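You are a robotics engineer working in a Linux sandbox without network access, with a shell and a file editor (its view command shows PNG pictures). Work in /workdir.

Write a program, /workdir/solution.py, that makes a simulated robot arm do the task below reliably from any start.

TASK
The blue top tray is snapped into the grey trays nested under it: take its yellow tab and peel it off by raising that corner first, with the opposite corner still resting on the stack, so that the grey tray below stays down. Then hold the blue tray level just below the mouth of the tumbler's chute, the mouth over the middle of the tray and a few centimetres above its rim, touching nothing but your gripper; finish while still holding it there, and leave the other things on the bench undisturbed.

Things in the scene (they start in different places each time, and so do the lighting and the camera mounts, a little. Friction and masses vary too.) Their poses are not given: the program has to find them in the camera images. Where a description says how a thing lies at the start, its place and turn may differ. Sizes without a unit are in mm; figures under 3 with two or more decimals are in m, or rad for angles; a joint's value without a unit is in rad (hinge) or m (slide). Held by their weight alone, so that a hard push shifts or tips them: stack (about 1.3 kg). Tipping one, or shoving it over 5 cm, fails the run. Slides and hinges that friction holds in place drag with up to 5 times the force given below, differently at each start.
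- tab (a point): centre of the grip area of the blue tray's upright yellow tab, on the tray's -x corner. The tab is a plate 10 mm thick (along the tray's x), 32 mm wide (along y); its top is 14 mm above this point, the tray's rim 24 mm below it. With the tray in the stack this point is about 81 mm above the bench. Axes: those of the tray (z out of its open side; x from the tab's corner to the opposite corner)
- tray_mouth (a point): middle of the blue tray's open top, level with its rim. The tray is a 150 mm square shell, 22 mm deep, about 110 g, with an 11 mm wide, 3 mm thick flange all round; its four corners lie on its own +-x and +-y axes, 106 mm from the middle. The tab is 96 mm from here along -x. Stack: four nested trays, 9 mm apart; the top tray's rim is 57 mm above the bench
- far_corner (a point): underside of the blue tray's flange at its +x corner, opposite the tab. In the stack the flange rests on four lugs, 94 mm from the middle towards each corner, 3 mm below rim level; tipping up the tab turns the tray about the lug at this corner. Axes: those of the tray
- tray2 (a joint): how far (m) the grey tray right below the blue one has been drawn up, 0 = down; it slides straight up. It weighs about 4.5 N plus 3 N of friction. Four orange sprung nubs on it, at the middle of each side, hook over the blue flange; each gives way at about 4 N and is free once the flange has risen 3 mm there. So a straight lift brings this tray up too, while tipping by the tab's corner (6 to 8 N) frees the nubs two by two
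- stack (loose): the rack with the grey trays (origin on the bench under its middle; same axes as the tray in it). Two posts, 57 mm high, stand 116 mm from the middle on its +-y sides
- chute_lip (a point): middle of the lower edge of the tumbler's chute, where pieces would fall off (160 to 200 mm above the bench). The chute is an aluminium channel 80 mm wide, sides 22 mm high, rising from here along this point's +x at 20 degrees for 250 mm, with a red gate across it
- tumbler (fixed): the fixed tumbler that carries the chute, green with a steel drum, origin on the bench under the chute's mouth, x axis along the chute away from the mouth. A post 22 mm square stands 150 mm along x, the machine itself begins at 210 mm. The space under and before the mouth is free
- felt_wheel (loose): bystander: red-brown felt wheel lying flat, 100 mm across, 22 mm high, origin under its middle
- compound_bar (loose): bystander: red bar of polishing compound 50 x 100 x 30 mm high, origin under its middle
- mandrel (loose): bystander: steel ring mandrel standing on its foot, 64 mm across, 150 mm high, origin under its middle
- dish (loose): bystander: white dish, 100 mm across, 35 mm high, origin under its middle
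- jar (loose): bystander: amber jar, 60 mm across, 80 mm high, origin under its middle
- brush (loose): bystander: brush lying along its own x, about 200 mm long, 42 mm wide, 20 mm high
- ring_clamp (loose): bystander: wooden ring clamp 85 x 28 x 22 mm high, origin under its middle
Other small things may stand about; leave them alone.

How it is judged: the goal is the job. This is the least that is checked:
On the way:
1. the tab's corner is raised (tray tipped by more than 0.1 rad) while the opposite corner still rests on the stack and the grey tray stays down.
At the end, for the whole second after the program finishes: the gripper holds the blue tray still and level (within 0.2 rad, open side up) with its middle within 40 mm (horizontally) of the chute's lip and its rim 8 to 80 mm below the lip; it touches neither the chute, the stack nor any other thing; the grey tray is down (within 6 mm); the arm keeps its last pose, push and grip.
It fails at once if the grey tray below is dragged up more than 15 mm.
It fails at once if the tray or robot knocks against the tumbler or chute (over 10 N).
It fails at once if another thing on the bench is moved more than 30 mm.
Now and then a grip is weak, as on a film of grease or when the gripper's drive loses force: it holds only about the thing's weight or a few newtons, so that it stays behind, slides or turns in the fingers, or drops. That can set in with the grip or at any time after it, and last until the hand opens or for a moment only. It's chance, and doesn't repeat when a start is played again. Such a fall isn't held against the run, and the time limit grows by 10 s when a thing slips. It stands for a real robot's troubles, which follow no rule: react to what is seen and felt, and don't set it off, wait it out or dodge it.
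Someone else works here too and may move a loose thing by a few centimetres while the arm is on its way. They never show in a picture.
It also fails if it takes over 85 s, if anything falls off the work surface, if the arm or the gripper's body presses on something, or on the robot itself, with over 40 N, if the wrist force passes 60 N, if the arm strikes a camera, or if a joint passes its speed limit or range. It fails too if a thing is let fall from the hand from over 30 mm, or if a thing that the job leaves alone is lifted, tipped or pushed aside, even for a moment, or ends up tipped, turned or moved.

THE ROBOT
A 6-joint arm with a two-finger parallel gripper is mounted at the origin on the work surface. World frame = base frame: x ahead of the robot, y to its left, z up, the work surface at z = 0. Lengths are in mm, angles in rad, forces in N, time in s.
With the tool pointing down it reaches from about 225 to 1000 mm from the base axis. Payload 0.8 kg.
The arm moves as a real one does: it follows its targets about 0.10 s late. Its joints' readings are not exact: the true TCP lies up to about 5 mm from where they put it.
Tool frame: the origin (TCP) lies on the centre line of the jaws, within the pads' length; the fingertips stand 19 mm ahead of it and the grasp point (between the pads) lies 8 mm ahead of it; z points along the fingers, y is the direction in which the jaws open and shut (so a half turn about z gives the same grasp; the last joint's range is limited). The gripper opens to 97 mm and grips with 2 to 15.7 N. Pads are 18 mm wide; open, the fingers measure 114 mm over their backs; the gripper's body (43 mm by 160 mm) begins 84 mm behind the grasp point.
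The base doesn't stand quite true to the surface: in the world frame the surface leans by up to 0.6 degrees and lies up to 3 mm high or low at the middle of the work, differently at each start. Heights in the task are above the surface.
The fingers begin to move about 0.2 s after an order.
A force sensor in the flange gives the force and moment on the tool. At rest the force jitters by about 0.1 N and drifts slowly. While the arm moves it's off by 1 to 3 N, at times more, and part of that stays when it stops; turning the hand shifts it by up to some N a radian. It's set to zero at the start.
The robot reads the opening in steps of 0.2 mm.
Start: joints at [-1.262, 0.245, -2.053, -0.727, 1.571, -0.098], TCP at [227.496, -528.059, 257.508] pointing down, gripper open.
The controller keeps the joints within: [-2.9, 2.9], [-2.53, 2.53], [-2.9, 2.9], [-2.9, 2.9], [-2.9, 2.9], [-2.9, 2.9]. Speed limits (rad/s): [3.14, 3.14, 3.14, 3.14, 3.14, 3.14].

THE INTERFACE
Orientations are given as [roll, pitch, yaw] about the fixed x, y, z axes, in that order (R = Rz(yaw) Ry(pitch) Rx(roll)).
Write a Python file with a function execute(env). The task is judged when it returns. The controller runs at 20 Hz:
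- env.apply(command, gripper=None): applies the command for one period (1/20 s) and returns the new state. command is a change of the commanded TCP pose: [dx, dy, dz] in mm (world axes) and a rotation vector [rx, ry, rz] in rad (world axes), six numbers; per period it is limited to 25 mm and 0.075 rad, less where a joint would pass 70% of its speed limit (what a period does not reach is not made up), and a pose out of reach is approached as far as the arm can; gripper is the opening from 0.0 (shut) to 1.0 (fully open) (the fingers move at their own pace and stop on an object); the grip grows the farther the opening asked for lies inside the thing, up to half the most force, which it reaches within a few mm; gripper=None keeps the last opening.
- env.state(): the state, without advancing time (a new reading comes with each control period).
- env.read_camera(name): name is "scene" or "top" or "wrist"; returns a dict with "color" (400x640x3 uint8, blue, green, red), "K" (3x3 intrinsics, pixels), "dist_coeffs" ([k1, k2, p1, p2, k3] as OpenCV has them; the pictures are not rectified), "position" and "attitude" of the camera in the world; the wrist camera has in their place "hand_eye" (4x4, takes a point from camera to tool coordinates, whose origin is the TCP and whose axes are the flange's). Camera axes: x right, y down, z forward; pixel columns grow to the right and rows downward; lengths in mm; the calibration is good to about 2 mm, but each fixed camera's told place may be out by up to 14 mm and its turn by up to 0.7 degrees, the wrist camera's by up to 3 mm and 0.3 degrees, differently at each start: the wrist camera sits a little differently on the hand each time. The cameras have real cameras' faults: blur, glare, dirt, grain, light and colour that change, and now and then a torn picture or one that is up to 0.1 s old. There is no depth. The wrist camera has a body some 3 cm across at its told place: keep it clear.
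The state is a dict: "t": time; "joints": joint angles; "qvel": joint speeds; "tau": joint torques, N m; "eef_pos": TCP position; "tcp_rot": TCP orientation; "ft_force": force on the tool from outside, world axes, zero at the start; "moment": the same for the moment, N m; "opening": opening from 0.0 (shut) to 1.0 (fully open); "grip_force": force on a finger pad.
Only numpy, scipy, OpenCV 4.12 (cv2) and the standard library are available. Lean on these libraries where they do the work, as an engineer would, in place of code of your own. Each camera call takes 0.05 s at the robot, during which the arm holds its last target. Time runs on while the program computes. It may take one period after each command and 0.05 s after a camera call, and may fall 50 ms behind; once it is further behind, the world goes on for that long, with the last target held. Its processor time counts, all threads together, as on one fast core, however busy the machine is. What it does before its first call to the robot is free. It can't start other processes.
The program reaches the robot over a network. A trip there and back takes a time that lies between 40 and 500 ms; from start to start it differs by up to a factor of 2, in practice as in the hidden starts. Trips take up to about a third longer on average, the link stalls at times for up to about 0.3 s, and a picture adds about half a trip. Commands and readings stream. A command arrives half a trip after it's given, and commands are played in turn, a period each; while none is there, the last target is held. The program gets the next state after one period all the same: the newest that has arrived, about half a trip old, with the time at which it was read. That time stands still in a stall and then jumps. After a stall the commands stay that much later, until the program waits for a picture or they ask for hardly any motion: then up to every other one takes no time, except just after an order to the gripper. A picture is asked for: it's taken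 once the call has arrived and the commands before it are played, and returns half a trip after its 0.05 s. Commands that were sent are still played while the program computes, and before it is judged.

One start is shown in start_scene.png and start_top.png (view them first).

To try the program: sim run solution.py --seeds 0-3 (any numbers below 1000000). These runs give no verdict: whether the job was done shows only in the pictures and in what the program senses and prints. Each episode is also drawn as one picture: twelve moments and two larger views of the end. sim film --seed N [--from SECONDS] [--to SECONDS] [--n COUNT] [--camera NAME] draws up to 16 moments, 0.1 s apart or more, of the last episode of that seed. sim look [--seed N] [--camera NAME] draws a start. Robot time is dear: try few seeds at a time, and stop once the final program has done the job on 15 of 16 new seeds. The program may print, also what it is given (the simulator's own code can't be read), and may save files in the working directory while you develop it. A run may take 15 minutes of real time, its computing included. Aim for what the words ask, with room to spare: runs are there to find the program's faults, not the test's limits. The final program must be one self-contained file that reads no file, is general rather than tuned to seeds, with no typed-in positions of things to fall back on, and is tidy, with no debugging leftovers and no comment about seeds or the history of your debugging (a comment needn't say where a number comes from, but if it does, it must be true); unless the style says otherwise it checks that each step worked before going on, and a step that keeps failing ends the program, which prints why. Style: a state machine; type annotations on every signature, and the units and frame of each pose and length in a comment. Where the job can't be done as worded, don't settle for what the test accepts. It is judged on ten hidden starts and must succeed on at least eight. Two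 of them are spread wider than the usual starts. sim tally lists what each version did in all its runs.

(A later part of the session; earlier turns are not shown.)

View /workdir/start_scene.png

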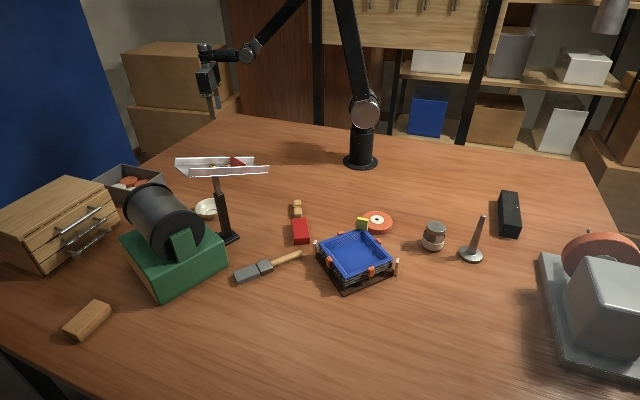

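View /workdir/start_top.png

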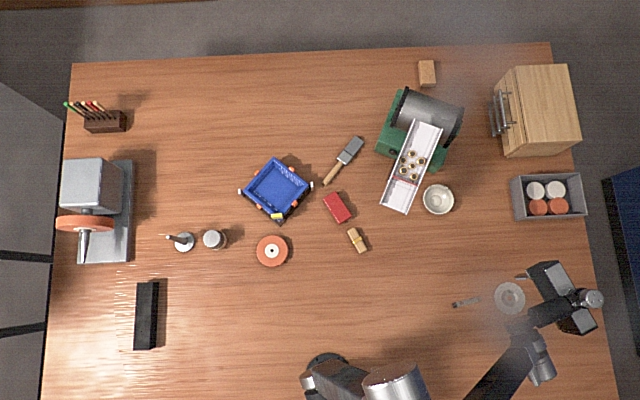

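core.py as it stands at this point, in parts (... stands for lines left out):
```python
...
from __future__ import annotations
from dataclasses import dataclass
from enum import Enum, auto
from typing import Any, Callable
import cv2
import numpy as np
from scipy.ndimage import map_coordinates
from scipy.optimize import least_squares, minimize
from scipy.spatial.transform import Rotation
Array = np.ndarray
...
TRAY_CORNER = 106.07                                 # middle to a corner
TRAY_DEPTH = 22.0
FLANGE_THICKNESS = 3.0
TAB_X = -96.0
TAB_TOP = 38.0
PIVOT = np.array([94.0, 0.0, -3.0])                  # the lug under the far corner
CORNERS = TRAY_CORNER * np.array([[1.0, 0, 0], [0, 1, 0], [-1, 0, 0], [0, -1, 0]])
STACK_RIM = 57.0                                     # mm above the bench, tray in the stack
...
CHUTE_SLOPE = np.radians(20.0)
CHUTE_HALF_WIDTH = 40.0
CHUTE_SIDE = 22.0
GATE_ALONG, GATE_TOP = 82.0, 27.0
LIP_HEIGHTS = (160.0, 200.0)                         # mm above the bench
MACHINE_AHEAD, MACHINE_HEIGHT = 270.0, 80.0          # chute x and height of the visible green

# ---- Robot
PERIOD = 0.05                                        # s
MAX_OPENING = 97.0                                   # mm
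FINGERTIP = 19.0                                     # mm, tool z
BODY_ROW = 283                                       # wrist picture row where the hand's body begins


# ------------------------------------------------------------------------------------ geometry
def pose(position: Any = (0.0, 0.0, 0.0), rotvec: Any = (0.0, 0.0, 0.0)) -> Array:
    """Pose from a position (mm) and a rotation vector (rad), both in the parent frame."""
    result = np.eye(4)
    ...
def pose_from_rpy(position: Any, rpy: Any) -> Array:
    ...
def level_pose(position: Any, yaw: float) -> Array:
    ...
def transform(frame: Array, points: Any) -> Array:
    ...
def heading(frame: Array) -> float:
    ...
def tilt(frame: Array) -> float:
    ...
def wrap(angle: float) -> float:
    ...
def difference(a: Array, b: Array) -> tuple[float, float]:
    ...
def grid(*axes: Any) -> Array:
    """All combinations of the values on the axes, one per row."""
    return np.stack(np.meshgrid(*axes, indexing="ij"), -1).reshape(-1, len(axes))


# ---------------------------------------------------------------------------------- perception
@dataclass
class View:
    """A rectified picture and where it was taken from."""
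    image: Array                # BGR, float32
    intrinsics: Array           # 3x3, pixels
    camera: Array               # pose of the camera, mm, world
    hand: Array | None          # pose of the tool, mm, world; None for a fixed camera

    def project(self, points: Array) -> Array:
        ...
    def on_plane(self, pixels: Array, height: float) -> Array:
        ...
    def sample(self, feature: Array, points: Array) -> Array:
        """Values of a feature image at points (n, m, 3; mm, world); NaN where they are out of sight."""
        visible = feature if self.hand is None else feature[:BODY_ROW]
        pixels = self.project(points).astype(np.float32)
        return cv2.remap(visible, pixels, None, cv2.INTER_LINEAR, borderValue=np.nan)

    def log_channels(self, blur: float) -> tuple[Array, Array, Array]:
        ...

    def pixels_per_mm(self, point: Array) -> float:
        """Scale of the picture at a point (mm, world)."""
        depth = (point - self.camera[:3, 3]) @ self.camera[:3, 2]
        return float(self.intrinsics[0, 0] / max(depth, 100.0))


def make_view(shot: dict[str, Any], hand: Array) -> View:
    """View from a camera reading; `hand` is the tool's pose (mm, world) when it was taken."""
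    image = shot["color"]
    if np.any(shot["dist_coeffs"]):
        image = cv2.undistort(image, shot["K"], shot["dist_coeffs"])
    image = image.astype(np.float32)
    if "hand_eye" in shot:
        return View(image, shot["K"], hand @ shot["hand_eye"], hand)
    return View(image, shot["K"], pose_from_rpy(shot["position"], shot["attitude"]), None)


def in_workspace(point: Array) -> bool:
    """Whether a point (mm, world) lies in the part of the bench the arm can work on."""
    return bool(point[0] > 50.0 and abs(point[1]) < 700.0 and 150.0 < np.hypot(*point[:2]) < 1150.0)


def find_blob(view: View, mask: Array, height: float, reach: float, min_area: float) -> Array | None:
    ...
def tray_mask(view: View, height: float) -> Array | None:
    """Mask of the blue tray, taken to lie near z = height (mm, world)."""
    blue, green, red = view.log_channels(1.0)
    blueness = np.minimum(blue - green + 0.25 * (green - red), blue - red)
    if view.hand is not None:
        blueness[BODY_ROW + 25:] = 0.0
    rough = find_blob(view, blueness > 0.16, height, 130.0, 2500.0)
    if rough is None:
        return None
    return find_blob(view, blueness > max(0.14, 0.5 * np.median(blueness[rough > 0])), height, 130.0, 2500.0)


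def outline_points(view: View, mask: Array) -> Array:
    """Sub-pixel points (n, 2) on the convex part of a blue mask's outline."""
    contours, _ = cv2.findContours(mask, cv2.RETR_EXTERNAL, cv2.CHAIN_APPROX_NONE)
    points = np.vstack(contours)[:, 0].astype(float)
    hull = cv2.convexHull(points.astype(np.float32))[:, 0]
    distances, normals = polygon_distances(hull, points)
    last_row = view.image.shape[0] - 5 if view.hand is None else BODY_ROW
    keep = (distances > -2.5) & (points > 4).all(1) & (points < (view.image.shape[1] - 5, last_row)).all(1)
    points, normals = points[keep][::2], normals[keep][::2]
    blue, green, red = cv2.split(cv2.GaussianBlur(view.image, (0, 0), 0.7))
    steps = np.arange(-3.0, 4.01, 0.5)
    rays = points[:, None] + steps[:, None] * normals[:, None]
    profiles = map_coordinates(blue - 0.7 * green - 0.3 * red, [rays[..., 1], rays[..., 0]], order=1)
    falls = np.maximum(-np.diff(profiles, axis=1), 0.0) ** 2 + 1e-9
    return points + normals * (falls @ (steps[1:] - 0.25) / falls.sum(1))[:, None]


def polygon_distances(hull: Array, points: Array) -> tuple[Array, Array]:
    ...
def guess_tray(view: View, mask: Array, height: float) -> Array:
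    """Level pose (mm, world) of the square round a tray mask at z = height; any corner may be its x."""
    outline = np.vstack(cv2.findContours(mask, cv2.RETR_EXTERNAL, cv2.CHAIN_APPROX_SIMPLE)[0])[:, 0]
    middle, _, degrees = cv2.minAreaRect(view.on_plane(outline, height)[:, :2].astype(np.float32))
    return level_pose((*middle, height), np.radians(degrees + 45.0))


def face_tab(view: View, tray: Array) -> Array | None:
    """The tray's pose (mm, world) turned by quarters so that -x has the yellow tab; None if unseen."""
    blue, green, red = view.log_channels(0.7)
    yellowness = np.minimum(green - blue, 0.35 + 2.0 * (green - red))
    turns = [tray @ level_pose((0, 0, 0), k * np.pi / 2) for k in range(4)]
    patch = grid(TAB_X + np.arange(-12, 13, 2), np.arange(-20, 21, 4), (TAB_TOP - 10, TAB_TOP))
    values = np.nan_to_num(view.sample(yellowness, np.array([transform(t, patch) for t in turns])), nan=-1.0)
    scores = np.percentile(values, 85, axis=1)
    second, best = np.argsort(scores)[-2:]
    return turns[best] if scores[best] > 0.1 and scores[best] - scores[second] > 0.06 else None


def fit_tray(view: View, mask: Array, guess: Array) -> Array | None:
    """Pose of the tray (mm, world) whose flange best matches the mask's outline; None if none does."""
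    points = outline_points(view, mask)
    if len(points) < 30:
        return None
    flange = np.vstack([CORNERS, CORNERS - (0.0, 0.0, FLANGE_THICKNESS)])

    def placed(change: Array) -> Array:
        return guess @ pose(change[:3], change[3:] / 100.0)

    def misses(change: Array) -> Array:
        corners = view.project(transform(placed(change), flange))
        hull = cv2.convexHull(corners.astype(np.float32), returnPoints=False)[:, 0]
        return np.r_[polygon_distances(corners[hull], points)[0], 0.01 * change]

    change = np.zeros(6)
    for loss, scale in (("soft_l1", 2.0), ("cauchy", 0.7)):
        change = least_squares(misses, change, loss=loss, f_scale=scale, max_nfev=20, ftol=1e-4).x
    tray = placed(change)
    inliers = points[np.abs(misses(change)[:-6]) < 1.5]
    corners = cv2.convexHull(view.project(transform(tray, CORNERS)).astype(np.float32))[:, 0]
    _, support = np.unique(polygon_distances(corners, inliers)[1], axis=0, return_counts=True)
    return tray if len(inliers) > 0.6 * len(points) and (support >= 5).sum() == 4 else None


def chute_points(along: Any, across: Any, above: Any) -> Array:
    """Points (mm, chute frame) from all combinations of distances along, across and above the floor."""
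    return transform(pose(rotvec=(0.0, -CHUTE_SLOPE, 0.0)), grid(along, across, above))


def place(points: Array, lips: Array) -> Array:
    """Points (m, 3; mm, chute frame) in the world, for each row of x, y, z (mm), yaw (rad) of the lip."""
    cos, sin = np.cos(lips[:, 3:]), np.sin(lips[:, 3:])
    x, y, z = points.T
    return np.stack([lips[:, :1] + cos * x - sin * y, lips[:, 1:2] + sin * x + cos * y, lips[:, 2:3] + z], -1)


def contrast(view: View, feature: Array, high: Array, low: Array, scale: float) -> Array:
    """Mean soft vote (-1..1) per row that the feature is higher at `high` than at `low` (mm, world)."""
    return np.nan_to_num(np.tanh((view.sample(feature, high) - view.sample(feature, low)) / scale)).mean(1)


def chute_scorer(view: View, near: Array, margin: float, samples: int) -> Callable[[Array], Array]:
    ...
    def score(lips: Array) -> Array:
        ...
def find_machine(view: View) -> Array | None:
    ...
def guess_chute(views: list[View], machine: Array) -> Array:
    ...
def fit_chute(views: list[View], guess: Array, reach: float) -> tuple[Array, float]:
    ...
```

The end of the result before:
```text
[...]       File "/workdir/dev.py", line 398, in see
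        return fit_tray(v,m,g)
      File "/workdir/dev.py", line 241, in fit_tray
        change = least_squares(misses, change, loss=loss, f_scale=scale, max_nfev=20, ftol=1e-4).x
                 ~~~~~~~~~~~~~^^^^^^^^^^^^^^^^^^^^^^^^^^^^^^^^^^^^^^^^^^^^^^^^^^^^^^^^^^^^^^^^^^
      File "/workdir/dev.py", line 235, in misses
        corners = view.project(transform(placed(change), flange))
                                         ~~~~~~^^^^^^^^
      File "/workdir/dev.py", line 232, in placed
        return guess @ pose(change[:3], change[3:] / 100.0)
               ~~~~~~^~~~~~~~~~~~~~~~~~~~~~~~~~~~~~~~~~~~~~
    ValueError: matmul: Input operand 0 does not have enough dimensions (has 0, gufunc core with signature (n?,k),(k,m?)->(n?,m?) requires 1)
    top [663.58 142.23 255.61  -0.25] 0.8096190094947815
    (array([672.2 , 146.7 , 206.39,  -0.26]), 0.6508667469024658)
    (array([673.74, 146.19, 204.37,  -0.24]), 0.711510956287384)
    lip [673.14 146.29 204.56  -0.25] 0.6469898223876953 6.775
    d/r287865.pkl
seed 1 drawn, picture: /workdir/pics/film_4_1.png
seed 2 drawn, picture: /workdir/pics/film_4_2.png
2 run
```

```bash
cd /workdir; cat > show.py <<'E'
import sys,pickle,cv2,numpy as np
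ims=[]
for a in sys.argv[1:]:
    f,*sel=a.split(':');log,sh=pickle.load(open(f'd/r{f}.pkl','rb'))
    for i in (map(int,sel[0].split(',')) if sel else range(len(sh))):
        im=sh[i]['color'].copy();cv2.putText(im,f"{f} #{i} t={sh[i]['s']['t']:.1f}",(5,390),0,.6,(255,255,255),2);ims.append(im)
while len(ims)%3: ims.append(ims[0]*0)
cv2.imwrite('m.png',np.vstack([np.hstack(ims[i:i+3]) for i in range(0,len(ims),3)]))
E
cat > tr.py <<'E'
import sys,pickle,numpy as np
np.set_printoptions(precision=2,suppress=True,linewidth=200)
log,sh=pickle.load(open(f'd/r{sys.argv[1]}.pkl','rb'))
for c,g,s in log[::int(sys.argv[4]) if len(sys.argv)>4 else 2]:
    if float(sys.argv[2])<s['t']<float(sys.argv[3]): print('%.2f'%s['t'],s['eef_pos'],s['ft_force'],s['moment'],'%.1f %.1f'%(s['opening']*97,s['grip_force']))
E
python3 show.py 282238:2,3,4,5,6,7,8,9,10,11,12 287865:2,3,4; python3 tr.py 282238 14 24 3
```

View /workdir/m.png

View /workdir/pics/film_4_1.png

```text
14.11 [504.73 161.53  87.79] [-4.76 13.38  0.08] [0.07 0.02 0.17] 55.1 0.0
14.28 [504.73 161.53  87.8 ] [-4.68 13.65  0.04] [0.07 0.02 0.17] 55.1 0.0
14.43 [504.73 161.53  87.79] [-4.71 13.46 -0.3 ] [0.07 0.02 0.16] 55.1 0.0
14.57 [504.73 161.53  87.8 ] [-4.71 13.63 -0.06] [0.07 0.03 0.17] 55.1 0.0
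14.73 [504.73 161.52  87.79] [-4.86 13.75 -0.02] [0.07 0.01 0.17] 55.1 0.0
14.87 [504.39 161.46  87.53] [-4.91 13.62  0.02] [0.08 0.02 0.17] 55.1 0.0
15.03 [504.21 161.42  87.39] [-4.84 13.35  0.31] [0.08 0.01 0.17] 55.1 0.0
15.19 [504.14 161.41  87.33] [-4.99 13.18  0.11] [0.08 0.02 0.16] 53.3 0.0
15.32 [504.11 161.39  87.31] [-4.76 13.77 -0.13] [0.09 0.03 0.17] 37.6 0.0
15.49 [504.92 160.9   87.6 ] [-2.06 12.93 -2.6 ] [ 0.03 -0.5   0.16] 11.9 1.5
15.62 [505.52 160.71  87.81] [-3.36 13.05 -3.24] [ 0.04 -0.25  0.16] 10.0 7.8
15.79 [505.52 160.71  87.82] [-3.4  13.03 -2.99] [ 0.04 -0.25  0.16] 10.0 7.8
15.94 [505.52 160.71  87.81] [-3.47 13.04 -2.95] [ 0.04 -0.25  0.16] 10.0 7.8
16.07 [505.52 160.71  87.81] [-3.5  13.18 -3.11] [ 0.04 -0.24  0.17] 10.0 7.8
16.81 [505.67 160.74  87.86] [-4.63 12.9  -2.6 ] [-0.01 -0.08  0.16] 10.0 7.8
16.96 [505.67 160.74  87.86] [-4.46 12.55 -2.78] [-0.01 -0.08  0.16] 10.0 7.8
17.12 [505.68 160.74  87.87] [-4.51 12.64 -2.74] [-0.01 -0.08  0.16] 10.0 7.8
17.27 [505.69 160.72  88.1 ] [-3.32 12.41 -4.92] [-0.01 -0.26  0.16] 10.0 7.8
17.42 [505.78 160.65  88.6 ] [-2.68 12.82 -6.56] [ 0.02 -0.44  0.17] 10.0 7.8
17.52 [505.83 160.65  89.29] [-2.77 12.72 -5.69] [-0.03 -0.42  0.17] 10.0 7.8
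17.72 [506.33 160.89  91.55] [-3.94 13.59 -3.66] [-0.11 -0.22  0.13] 10.2 7.9
17.87 [506.78 160.99  93.52] [-4.02 12.99 -1.86] [-0.12 -0.14  0.1 ] 10.2 7.9
18.02 [507.29 161.21  95.77] [-5.38 13.12 -0.58] [ 0.02 -0.04  0.13] 10.2 7.9
18.14 [507.7  161.38  97.72] [-5.5  12.55  0.82] [0.07 0.08 0.1 ] 10.2 7.9
18.32 [507.27 161.07  99.86] [-7.1  13.22  0.27] [0.07 0.33 0.11] 10.2 8.0
18.47 [507.7  160.95 102.11] [-8.19 13.14  1.1 ] [0.07 0.45 0.11] 10.2 8.0
18.59 [508.29 160.87 104.32] [-8.75 13.98  0.59] [0.1  0.6  0.11] 10.2 8.0
18.74 [509.19 160.69 107.24] [-8.7  13.01  1.05] [0.09 0.6  0.11] 10.2 8.0
18.91 [510.6  160.51 110.63] [-8.17 12.76  1.02] [0.1  0.59 0.11] 10.2 7.9
19.06 [511.41 160.37 113.35] [-8.56 13.16  0.78] [0.11 0.6  0.11] 10.2 7.9
19.21 [512.23 160.25 115.95] [-8.51 13.33  1.66] [0.12 0.61 0.12] 10.2 7.9
19.37 [513.08 160.14 118.5 ] [-7.74 13.2   1.65] [0.11 0.62 0.11] 10.2 7.9
19.51 [513.86 160.   120.58] [-7.76 13.39  2.2 ] [0.12 0.56 0.12] 10.2 7.9
19.64 [515.57 159.9  122.81] [-5.82 13.1   1.7 ] [0.13 0.08 0.16] 10.2 7.9
19.82 [516.08 159.57 124.54] [-3.87 12.37  0.84] [ 0.02 -0.15  0.12] 10.2 7.9
19.98 [515.79 159.57 125.25] [-4.   12.53  0.64] [ 0.03 -0.2   0.12] 10.2 7.9
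20.70 [515.73 159.65 125.86] [-3.15 12.63  0.27] [-0.02 -0.32  0.11] 10.2 8.0
20.84 [515.73 159.65 125.86] [-3.29 12.44  0.28] [-0.02 -0.32  0.11] 10.2 8.0
21.00 [515.73 159.65 125.86] [-3.32 12.36  0.27] [-0.02 -0.32  0.11] 10.2 8.0
21.15 [515.44 159.6  126.11] [-2.8  12.46 -0.8 ] [-0.02 -0.36  0.11] 10.2 8.0
21.29 [514.64 159.5  129.38] [-2.66 13.47 -0.49] [ 0.03 -0.26  0.14] 10.0 7.8
21.43 [514.37 159.59 136.23] [-3.37 12.81 -0.87] [ 0.06 -0.04  0.13] 10.0 7.9
21.58 [515.05 159.71 146.3 ] [-3.66 12.68 -1.06] [ 0.07 -0.05  0.13] 10.0 7.9
21.74 [515.4  159.77 157.32] [-3.75 12.61 -0.58] [ 0.07 -0.05  0.13] 10.0 7.9
21.88 [515.53 159.79 166.1 ] [-4.01 12.62 -0.81] [ 0.06 -0.04  0.13] 10.0 7.9
22.02 [515.6  159.8  172.67] [-3.42 12.94 -1.03] [ 0.07 -0.04  0.12] 10.0 7.9
22.20 [515.65 159.81 176.09] [-3.63 12.78 -0.9 ] [ 0.06 -0.04  0.13] 10.0 7.9
22.35 [518.4  159.21 181.88] [-3.79 12.59  0.05] [ 0.09 -0.08  0.15] 10.0 7.8
22.51 [515.91 158.23 191.15] [-4.01 12.03 -0.42] [ 0.07 -0.01  0.14] 10.0 7.9
22.65 [512.   159.25 202.24] [-4.6  12.14 -0.09] [0.07 0.03 0.15] 10.0 7.9
22.78 [509.18 160.31 213.28] [-4.35 13.37 -0.28] [0.08 0.06 0.15] 10.0 7.9
22.95 [506.67 161.1  224.06] [-4.27 13.89  0.28] [0.08 0.1  0.17] 10.0 7.9
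23.71 [505.86 161.28 228.1 ] [-4.42 13.45 -1.01] [0.09 0.1  0.16] 10.0 7.9
23.85 [505.86 161.29 228.1 ] [-4.53 13.3  -0.88] [0.08 0.1  0.16] 10.0 7.9
```

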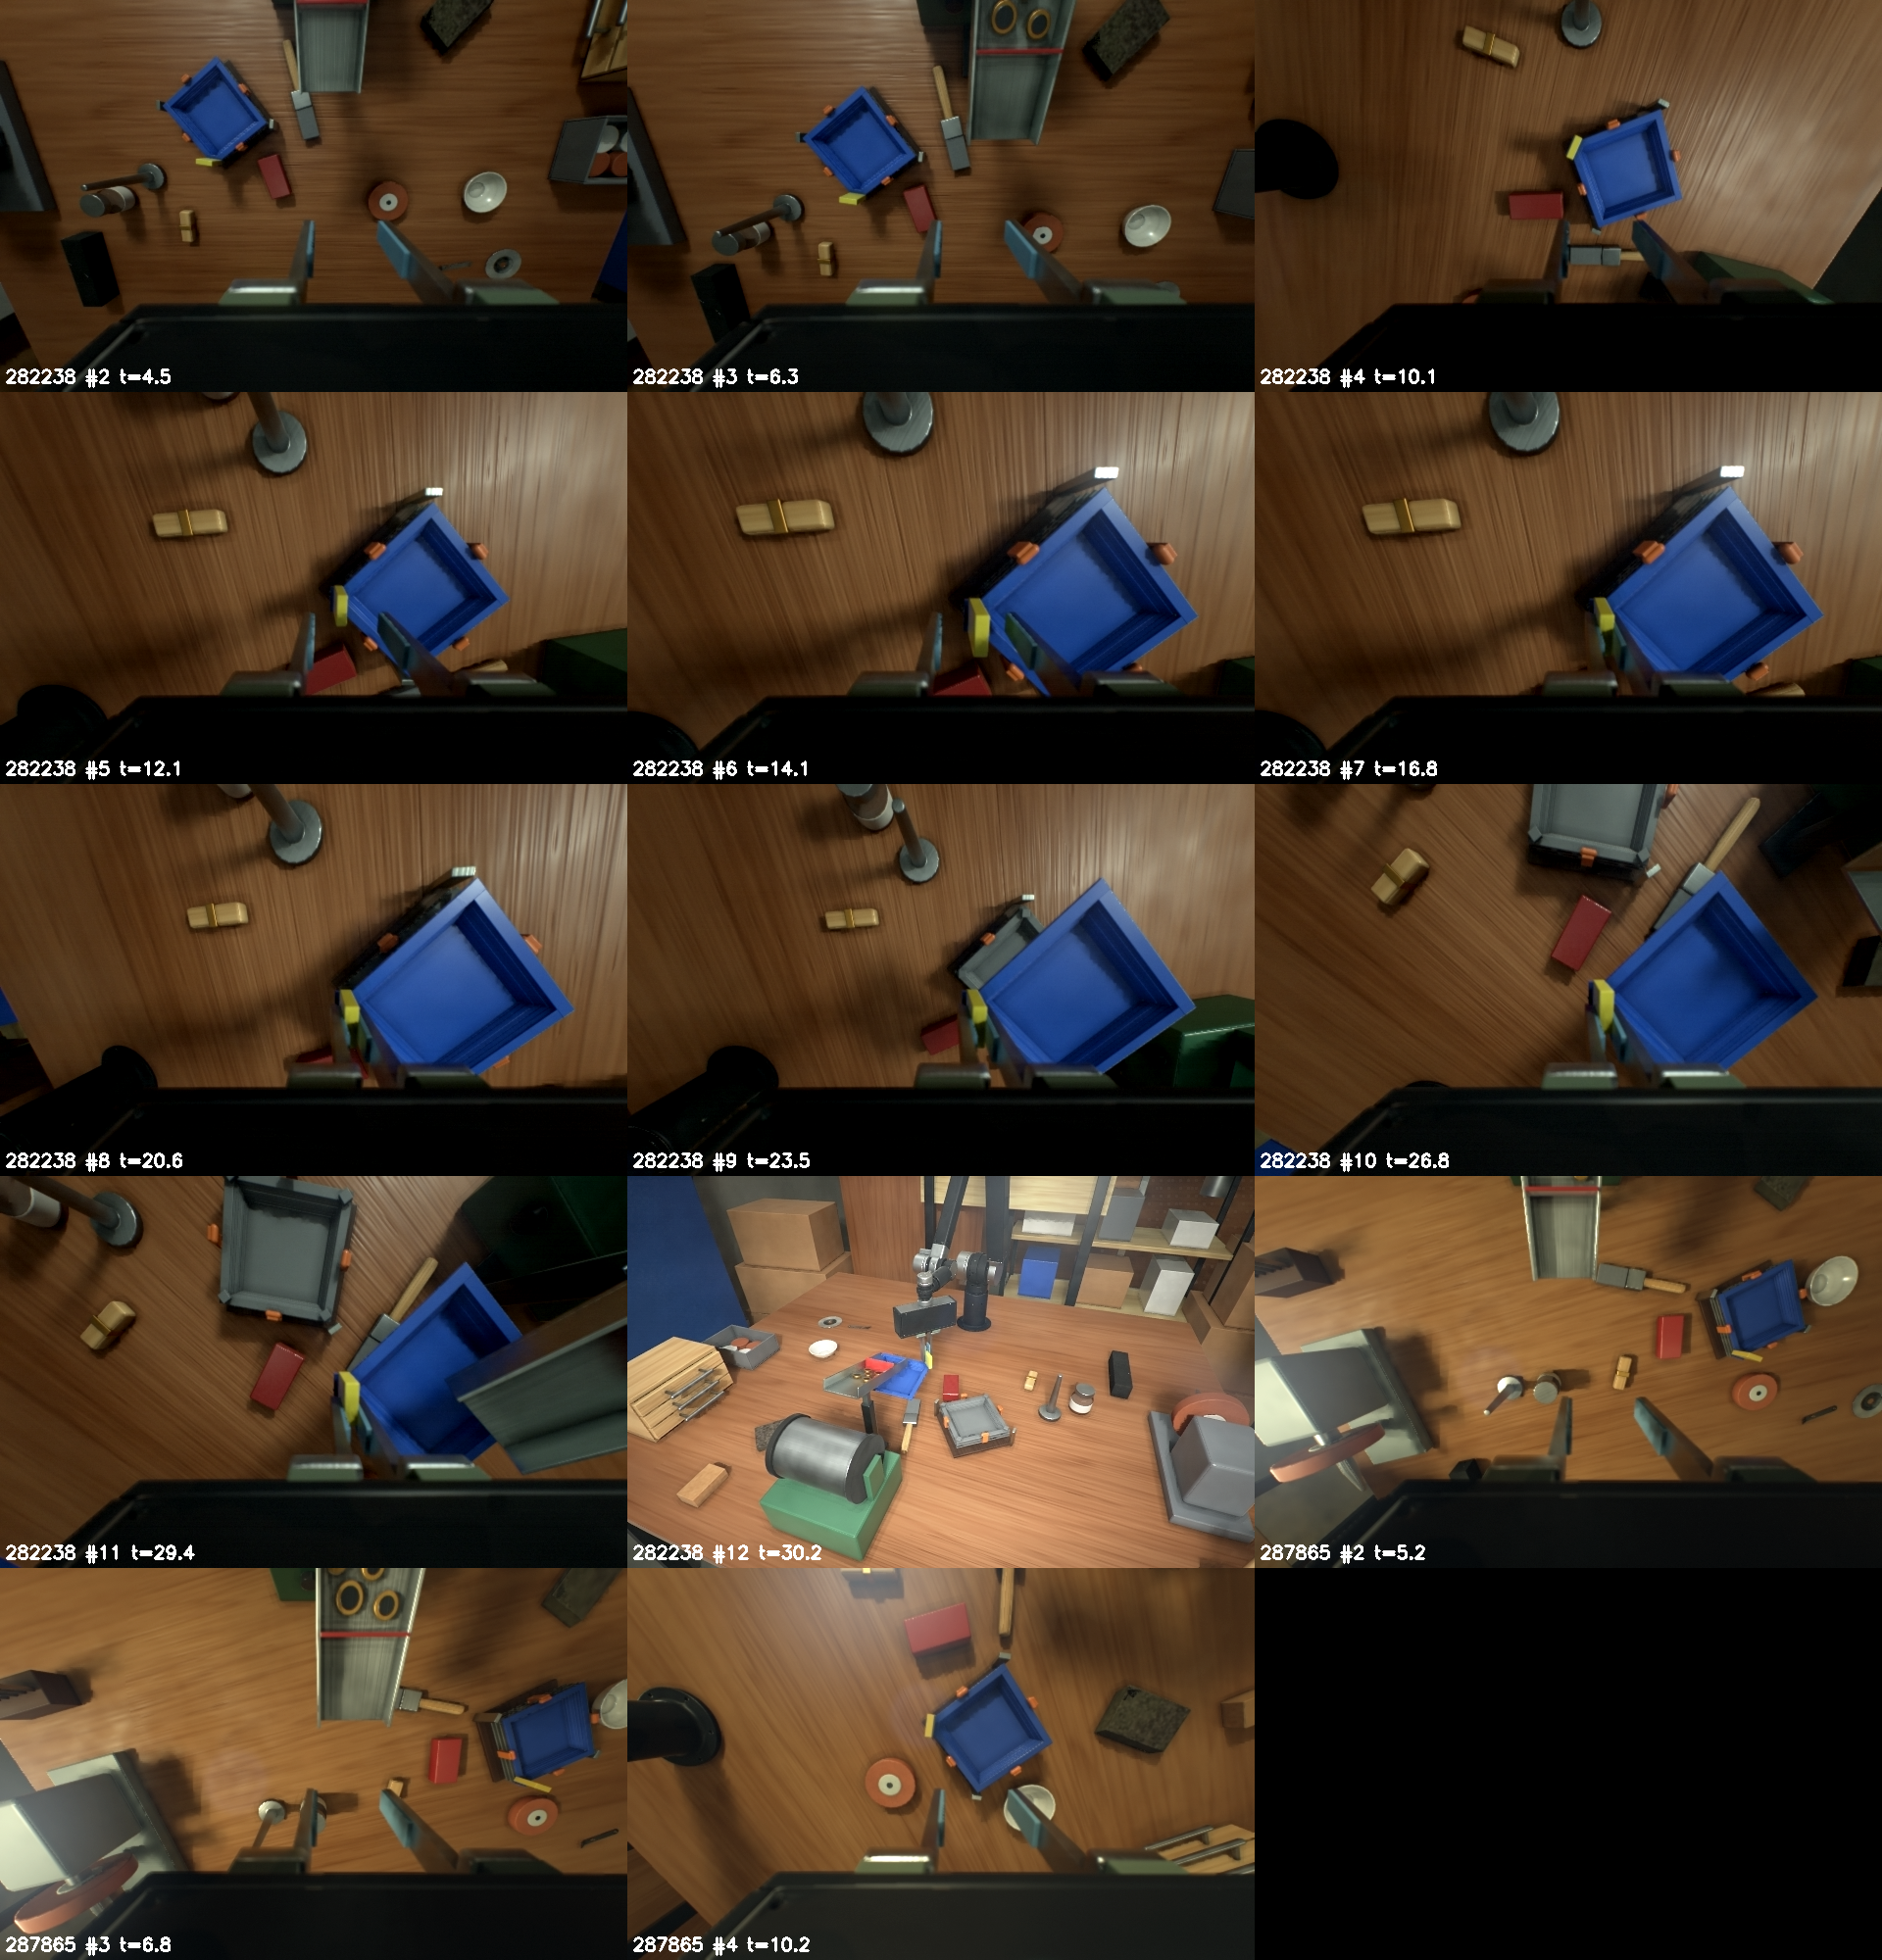

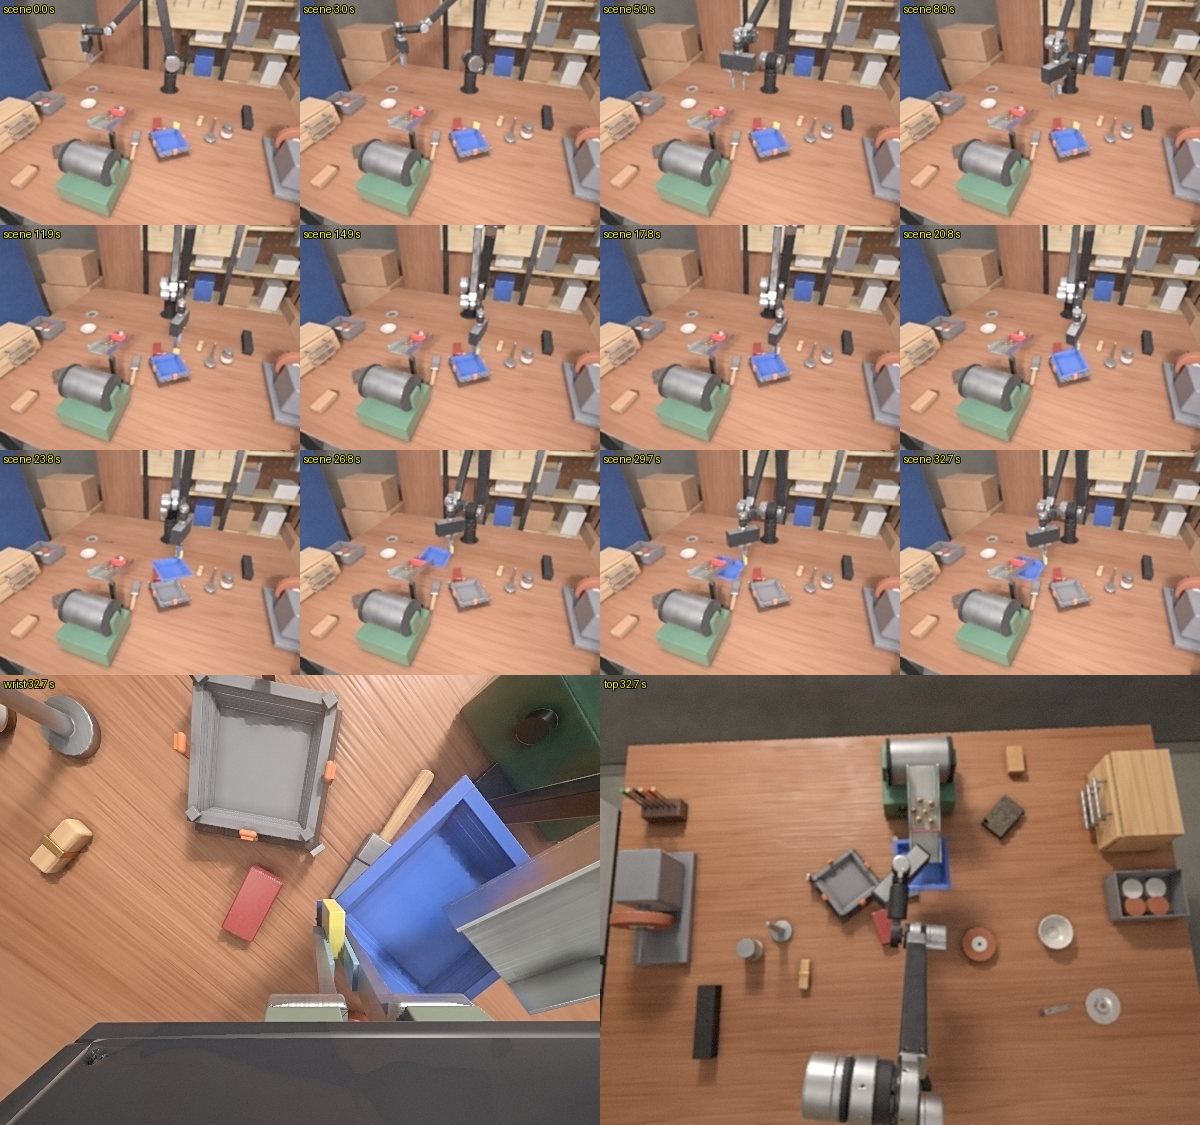

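```bash
cd /workdir; python3 - <<'E'
s=open('core.py').read()
def rep(a,b):
    global s
    assert s.count(a)==1,a
    s=s.replace(a,b)
def between(a,b,new):
    global s
    i=s.index(a);j=s.index(b,i) if b else len(s);s=s[:i]+new+s[j:]
rep("    hand: Array | None          # pose of the tool, mm, world; None for a fixed camera\n","    blind: Array                # true for pixels that the robot's own hand covers\n")
rep("""        visible = feature if self.hand is None else feature[:BODY_ROW]
""","""        visible = np.where(self.blind, np.float32(np.nan), feature)
""")
between("def make_view","def in_workspace",'''def make_view(shot: dict[str, Any], hand: Array, gap: float) -> View:
    """View from a camera reading, the tool's pose (mm, world) and the jaws' gap (mm) at the time."""
    image = shot["color"]
    if np.any(shot["dist_coeffs"]):
        image = cv2.undistort(image, shot["K"], shot["dist_coeffs"])
    on_hand = "hand_eye" in shot
    camera = hand @ shot["hand_eye"] if on_hand else pose_from_rpy(shot["position"], shot["attitude"])
    view = View(image.astype(np.float32), shot["K"], camera, np.zeros(image.shape[:2], np.uint8))
    if on_hand:
        view.blind[BODY_ROW:] = 1
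        for side in (-1.0, 1.0):
            finger = np.vstack([grid((-x, x), side * (gap / 2 + np.array([-4.0, y])), [z]) for x, y, z in FINGER_OUTLINE])
            cv2.fillConvexPoly(view.blind, cv2.convexHull(view.project(transform(hand, finger)).astype(np.int32)), 1)
    return view


''')
rep("BODY_ROW = 283 ","FINGER_OUTLINE = ((12.0, 10.0, 23.0), (15.0, 14.0, -65.0))   # mm, tool: half width, thickness, z; with room\nBODY_ROW = 283 ")
rep("""    if view.hand is not None:
        blueness[BODY_ROW + 25:] = 0.0
""","""    blueness[view.blind > 0] = 0.0
""")
rep("""    last_row = view.image.shape[0] - 5 if view.hand is None else BODY_ROW
    keep = (distances > -2.5) & (points > 4).all(1) & (points < (view.image.shape[1] - 5, last_row)).all(1)
""","""    cut_off = cv2.dilate(view.blind, np.ones((7, 7), np.uint8), borderValue=1)
    keep = (distances > -2.5) & (cut_off[points[:, 1].astype(int), points[:, 0].astype(int)] == 0)
""")
between("def face_tab","def chute_points",'''def face_tab(view: View, tray: Array) -> Array | None:
    """The tray's pose (mm, world) turned by quarters so that -x has the yellow tab; None if unseen."""
    blue, green, red = view.log_channels(0.6)
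    yellowness = green - blue - 2.0 * np.abs(green - red + 0.05)
    turns = [tray @ level_pose((0, 0, 0), k * np.pi / 2) for k in range(4)]
    patch = grid(TAB_X + np.arange(-6, 7, 2), np.arange(-12, 13, 4), (TAB_TOP - 8, TAB_TOP))
    values = np.nan_to_num(view.sample(yellowness, np.array([transform(t, patch) for t in turns])), nan=-1.0)
    scores = np.percentile(values, 75, axis=1)
    second, best = np.argsort(scores)[-2:]
    if DEBUG: print(scores.round(2))
    return turns[best] if scores[best] > max(0.1, scores[second] + 0.1) else None


def fit_tray(view: View, mask: Array, guess: Array, held: bool) -> Array | None:
    """Pose of the tray (mm, world) whose flange best matches the mask's outline; None if none does.

    The fingers hide one side of a held tray, so there the fit leans on the tab being between them.
    """
    points = outline_points(view, mask)
    if len(points) < 30:
        return None
    flange = np.vstack([CORNERS, CORNERS - (0.0, 0.0, FLANGE_THICKNESS)])
    tab = np.array([TAB_X, 0.0, TAB_TOP / 2])
    prior = np.array([1.0, 0.3, 0.3, 0.3, 0.3, 0.6]) if held else np.full(6, 0.01)

    def placed(change: Array) -> Array:
        return guess @ pose(tab + change[:3], change[3:] / 100.0) @ pose(-tab)

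    def misses(change: Array) -> Array:
        corners = view.project(transform(placed(change), flange))
        hull = cv2.convexHull(corners.astype(np.float32), returnPoints=False)[:, 0]
        return polygon_distances(corners[hull], points)[0]

    def residuals(change: Array, scale: float) -> Array:
        miss = misses(change)
        return np.r_[np.sign(miss) * scale * np.sqrt(np.log1p((miss / scale) ** 2)), prior * change]

    change = np.zeros(6)
    for scale in (6.0, 0.8):
        change = least_squares(residuals, change, args=(scale,), max_nfev=20, ftol=1e-4).x
    tray = placed(change)
    inliers = points[np.abs(misses(change)) < 1.5]
    corners = cv2.convexHull(view.project(transform(tray, CORNERS)).astype(np.float32))[:, 0]
    _, support = np.unique(polygon_distances(corners, inliers)[1], axis=0, return_counts=True)
    if DEBUG: print(len(points),len(inliers),support)
    return tray if len(inliers) > 0.6 * len(points) and (support >= 4).sum() >= (2 if held else 3) else None


''')
s+='''

def find_mandrel(views: list[View], middle: Array) -> Array:
    """Places (n, 2; mm, world) near `middle` (mm, world) that look like the mandrel's foot and tip."""
    shifts = np.arange(-330.0, 331.0, 5.0)
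    places = grid(middle[0] + shifts, middle[1] + shifts, [0.0])
    angles = np.linspace(0.0, 2 * np.pi, 10, endpoint=False)
    circle = np.c_[np.cos(angles), np.sin(angles), np.zeros(len(angles))]
    scores = np.zeros(len(places))
    for view in views:
        blue, _, red = view.log_channels(1.0)
        for weight, height, inner, outer in ((0.7, 10.0, 25.0, 40.0), (0.3, MANDREL_HEIGHT, 0.0, 15.0)):
            high, low = (places[:, None] + radius * circle + (0.0, 0.0, height) for radius in (inner, outer))
            scores += weight * contrast(view, blue - 0.7 * red, high, low, 0.25) / len(views)
    scores = scores.reshape(len(shifts), -1).astype(np.float32)
    peaks = (scores == cv2.dilate(scores, np.ones((13, 13), np.uint8))) & (scores > 0.3)
    if DEBUG: print([(p.round().tolist(),round(float(v),2)) for p,v in zip(places[peaks.ravel(), :2],scores[peaks])])
    return places[peaks.ravel(), :2]
'''
rep("# ---- Robot","MANDREL_HEIGHT = 150.0\nDEBUG=0\n# ---- Robot")
open('core.py','w').write(s)
E
cat > t5.py <<'E'
import core
from core import *
core.DEBUG=1
import pickle,time
np.set_printoptions(precision=2,suppress=True)
def desc(T): return None if T is None else (T[:3,3].round(1), round(heading(T),3), T[:3,2].round(3))
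def load(n):
    s=pickle.load(open(n,'rb'));s=s[1] if isinstance(s,tuple) else s
    H=[pose_from_rpy(c['s']['eef_pos'],c['s']['tcp_rot']) for c in s]
    return [make_view(c,h,c['s']['opening']*97) for c,h in zip(s,H)],H
if __name__=='__main__':
  for n,idx,ch,lip in (('d/r282238.pkl',(2,3,4,5,6),(2,3),(610,-80)),('d/r287865.pkl',(2,3,4),(2,3),(673,146)),('d/p1.pkl',(2,3),(4,5),(588,220))):
    V,H=load(n)
    for i in idx:
        v=V[i];m=tray_mask(v,57);f=fit_tray(v,m,guess_tray(v,m,57),False);print(i,desc(face_tab(v,f)) if f is not None else None)
    t=time.time();find_mandrel([V[i] for i in ch],lip);print(time.time()-t)
  V,H=load('d/r282238.pkl');G=pose_from_rpy((TAB_X,0,27),(np.pi,0,np.pi/2));out=[]
  for i in (6,7,8,9,10,11):
    v=V[i];e=H[i]@np.linalg.inv(G);m=tray_mask(v,e[2,3]);f=fit_tray(v,m,e,True);print(i,desc(np.linalg.inv(e)@f))
    im=(v.image*1.5).clip(0,255).astype(np.uint8);im[v.blind>0,2]+=60
    im=cv2.resize(im,None,fx=2,fy=2)
    for p in outline_points(v,m): cv2.circle(im,tuple((p*2+.5).round().astype(int).tolist()),1,(0,255,0))
    cv2.polylines(im,[(2*v.project(transform(f,CORNERS))).round().astype(np.int32)],True,(0,0,255));out.append(im[150:650,580:1220])
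  cv2.imwrite('m.png',np.vstack([np.hstack(out[:3]),np.hstack(out[3:])]))
E
python3 t5.py
```

View /workdir/m.png

```text
113 108 [29 28 21 30]
[-1.48 -0.08 -0.07  0.77]
2 (array([600.9, 147.3,  60.7]), -0.154, array([-0.01, -0.01,  1.  ]))
121 115 [30 32 22 31]
[-1.52 -0.1  -0.05  0.77]
3 (array([600. , 146.9,  61.3]), -0.159, array([-0.03, -0.01,  1.  ]))
145 136 [29 33 29 45]
[-0.09 -0.03 -0.07  0.67]
4 (array([601.1, 147.5,  62.9]), -0.154, array([0., 0., 1.]))
140 130 [12 40 30 48]
[-1.   -0.07  0.03  0.86]
5 (array([599.9, 147. ,  59.9]), -0.152, array([-0., -0.,  1.]))
154 135 [12 46 35 42]
[-1.   -0.04  0.05  0.9 ]
6 (array([600.6, 147.1,  60.9]), -0.152, array([-0.  , -0.01,  1.  ]))
[([395.0, -245.0], 0.38), ([440.0, 185.0], 0.34), ([480.0, 50.0], 0.4), ([525.0, 160.0], 0.41), ([525.0, 195.0], 0.46), ([545.0, 125.0], 0.37), ([580.0, -35.0], 0.55), ([585.0, 90.0], 0.42), ([610.0, 250.0], 0.44), ([640.0, 120.0], 0.4), ([690.0, 155.0], 0.39), ([745.0, -130.0], 0.3), ([770.0, -335.0], 0.4), ([805.0, -370.0], 0.33)]
0.1320662498474121
121 115 [23 31 28 33]
[-0.11 -0.07 -1.25  0.62]
2 (array([ 536.7, -247.7,   57.5]), -0.567, array([-0.01, -0.01,  1.  ]))
130 125 [22 35 33 35]
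[-0.11 -0.04 -1.31  0.64]
3 (array([ 535.7, -248.9,   56.1]), -0.564, array([-0.01, -0.01,  1.  ]))
142 135 [28 31 37 39]
[ 0.09 -0.05 -0.07  0.49]
4 (array([ 535.6, -251.9,   59.6]), -0.566, array([-0.01, -0.01,  1.  ]))
[([498.0, 351.0], 0.8), ([668.0, 51.0], 0.34), ([678.0, -4.0], 0.41), ([778.0, 71.0], 0.36), ([818.0, 66.0], 0.31)]
0.1084601879119873
115 109 [33 21 27 28]
[-0.2  -0.07 -0.01  0.49]
2 (array([ 538.9, -247.2,   64.6]), -0.164, array([-0.02, -0.01,  1.  ]))
158 148 [52 33 40 23]
[-0.24 -0.15 -1.    0.27]
3 (array([ 537.2, -245.8,   63.2]), -0.164, array([-0.01, -0.  ,  1.  ]))
[([348.0, 415.0], 0.33), ([383.0, 390.0], 0.35), ([508.0, 130.0], 0.5), ([558.0, 365.0], 0.46), ([668.0, 320.0], 0.31), ([758.0, 80.0], 0.46), ([763.0, 125.0], 0.49)]
0.10422468185424805
154 135 [12 46 35 42]
6 (array([0.9, 0.2, 0.1]), 0.0, array([-0.  , -0.01,  1.  ]))
135 122 [45 35 42]
7 (array([ 0.3,  1.4, -0.9]), -0.004, array([-0.01,  0.01,  1.  ]))
145 129 [48 37 44]
8 (array([0.3, 1.2, 1. ]), -0.006, array([-0.02,  0.  ,  1.  ]))
148 138 [60 35 43]
9 (array([ 0.3,  1. , -1.2]), 0.001, array([-0.,  0.,  1.]))
171 165 [62 40 63]
10 (array([-1. ,  9.2, -4.4]), 0.001, array([0.01, 0.05, 1.  ]))
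115 105 [61  6 38]
11 (array([-1.7,  9. , -3.6]), 0.006, array([0.02, 0.05, 1.  ]))
```

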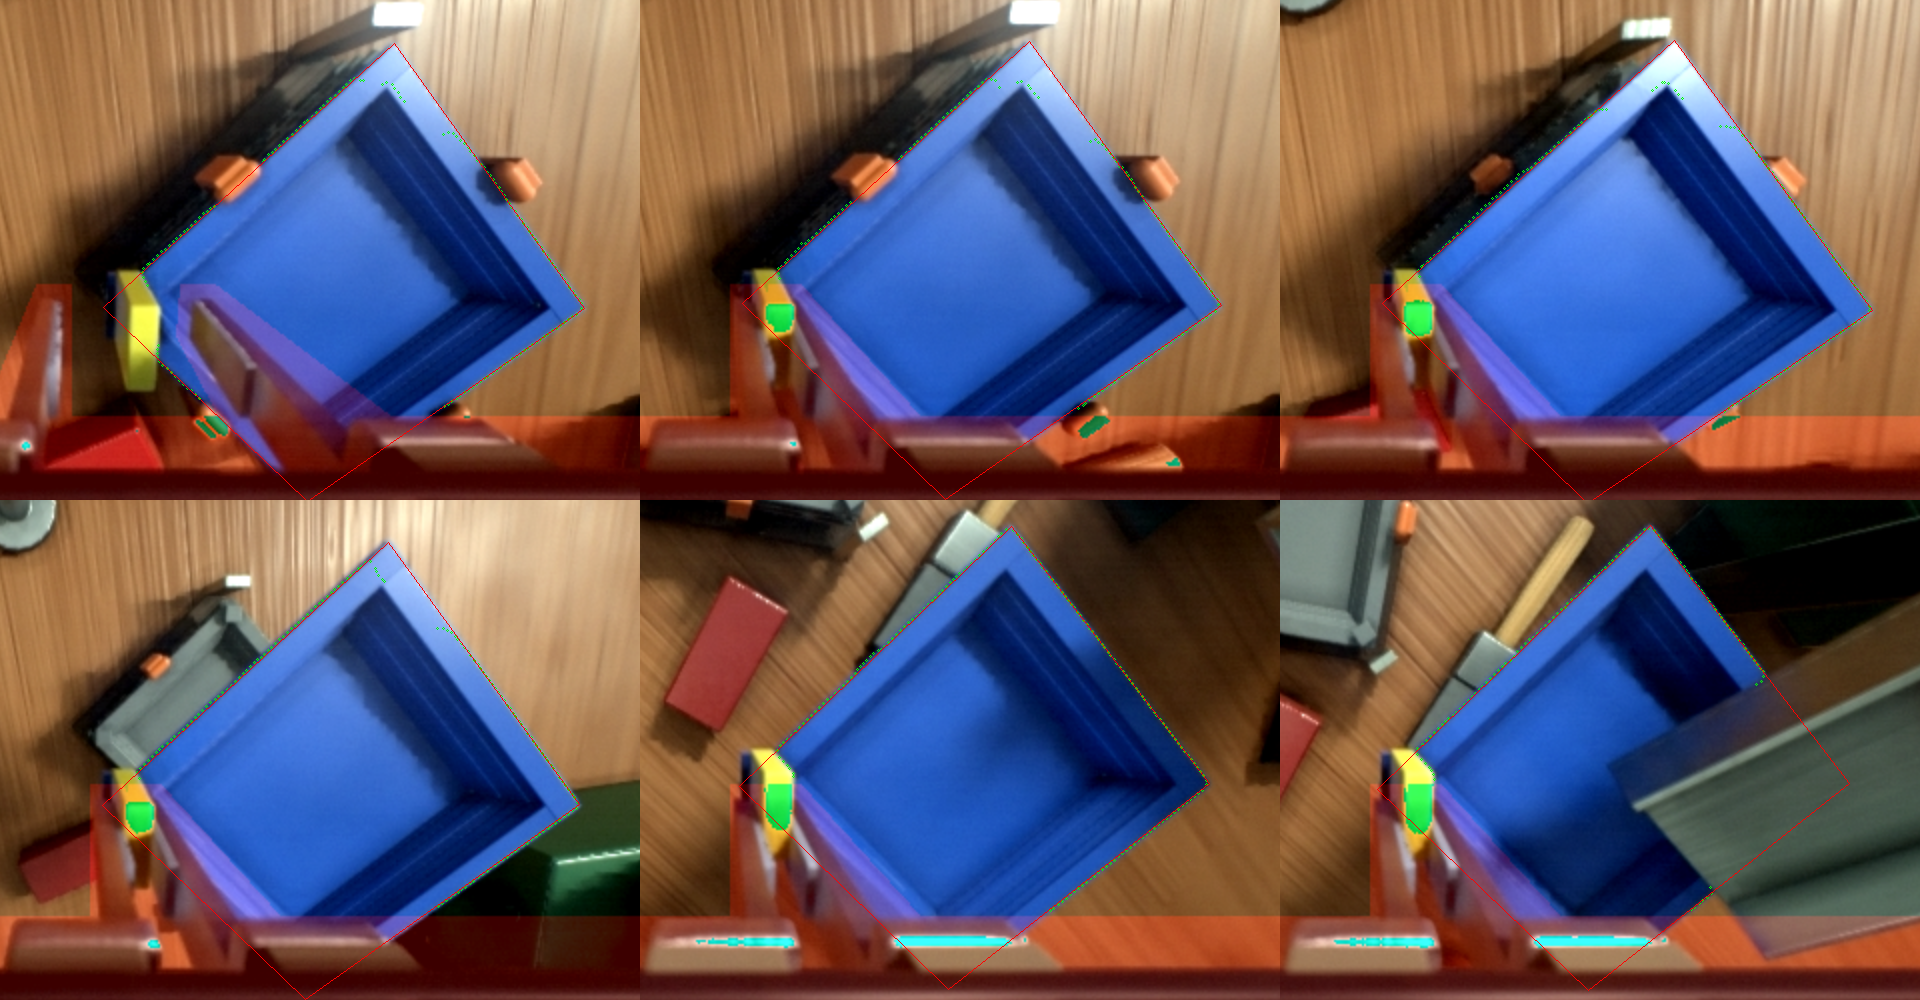

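```bash
cd /workdir; python3 tr.py 282238 23.8 27 2
```

```text
23.90 [505.86 161.28 228.1 ] [-4.52 13.35 -0.96] [0.08 0.1  0.17] 10.0 7.9
24.01 [505.75 161.26 228.  ] [-4.57 13.72 -0.67] [0.08 0.09 0.17] 10.0 7.9
24.08 [504.66 161.04 227.06] [-4.66 13.03 -1.52] [0.08 0.1  0.17] 10.0 7.9
24.22 [501.45 155.19 226.58] [-4.89 14.28 -0.52] [0.12 0.1  0.17] 10.0 7.9
24.29 [498.86 148.5  226.91] [-3.28 13.63 -0.43] [0.11 0.1  0.18] 10.0 7.9
24.42 [493.83 134.57 227.49] [-3.71 13.09 -0.89] [0.12 0.09 0.18] 10.0 7.9
24.50 [489.12 122.72 227.63] [-1.56 13.2  -1.21] [0.11 0.1  0.18] 10.0 7.9
24.61 [482.17 105.7  227.76] [-3.06 14.1  -1.08] [0.1  0.09 0.19] 10.0 7.9
24.70 [475.82  90.51 227.83] [-2.73 14.89 -1.53] [0.11 0.08 0.19] 10.0 7.9
24.81 [468.02  72.12 227.87] [-1.11 13.89 -1.43] [0.1  0.08 0.18] 10.0 7.9
24.89 [461.82  58.19 227.78] [-2.6  14.91 -1.88] [0.43 0.26 0.36] 10.7 8.2
25.01 [453.16  39.44 227.43] [-2.07 14.46 -0.99] [0.58 0.38 0.43] 13.8 9.7
25.09 [447.58  26.82 227.34] [-1.35 15.58  0.16] [0.62 0.31 0.53] 16.1 12.0
25.20 [441.19  12.1  227.28] [-1.53 15.83 -1.26] [0.74 0.38 0.62] 19.0 14.4
25.32 [436.09  -1.35 227.57] [-1.39 14.09 -0.57] [0.42 0.29 0.44] 20.9 8.9
25.41 [433.23  -9.08 227.71] [-1.23 13.62 -0.71] [0.4  0.3  0.43] 21.9 8.9
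25.51 [431.31 -14.06 227.71] [-1.09 14.19 -2.08] [0.38 0.33 0.44] 22.4 9.0
25.61 [430.84 -15.46 227.61] [-1.75 14.19 -0.86] [0.4  0.43 0.43] 22.6 8.9
25.71 [430.95 -15.49 227.48] [-1.74 14.36 -0.76] [0.44 0.55 0.44] 22.6 9.0
25.82 [431.24 -15.64 223.19] [-3.14 14.58 -0.49] [0.4  0.46 0.43] 22.4 8.8
25.88 [431.32 -15.71 218.41] [-2.69 14.27 -0.52] [0.37 0.45 0.41] 22.3 8.5
26.01 [431.86 -15.94 208.64] [-0.34 12.62 -0.55] [0.19 0.02 0.25] 17.1 7.0
26.11 [431.55 -16.38 200.7 ] [-0.71 10.92 -0.37] [-0.2   0.2  -0.01] 12.1 8.5
26.22 [430.95 -16.06 193.17] [ 0.52 12.92 -1.58] [0.26 0.04 0.28] 10.6 8.0
26.80 [431.05 -15.74 186.54] [-0.78 11.46 -0.47] [0.1  0.07 0.16] 10.2 7.8
26.98 [431.05 -15.73 186.54] [-0.54 11.81 -0.76] [0.11 0.07 0.17] 10.2 7.8
```

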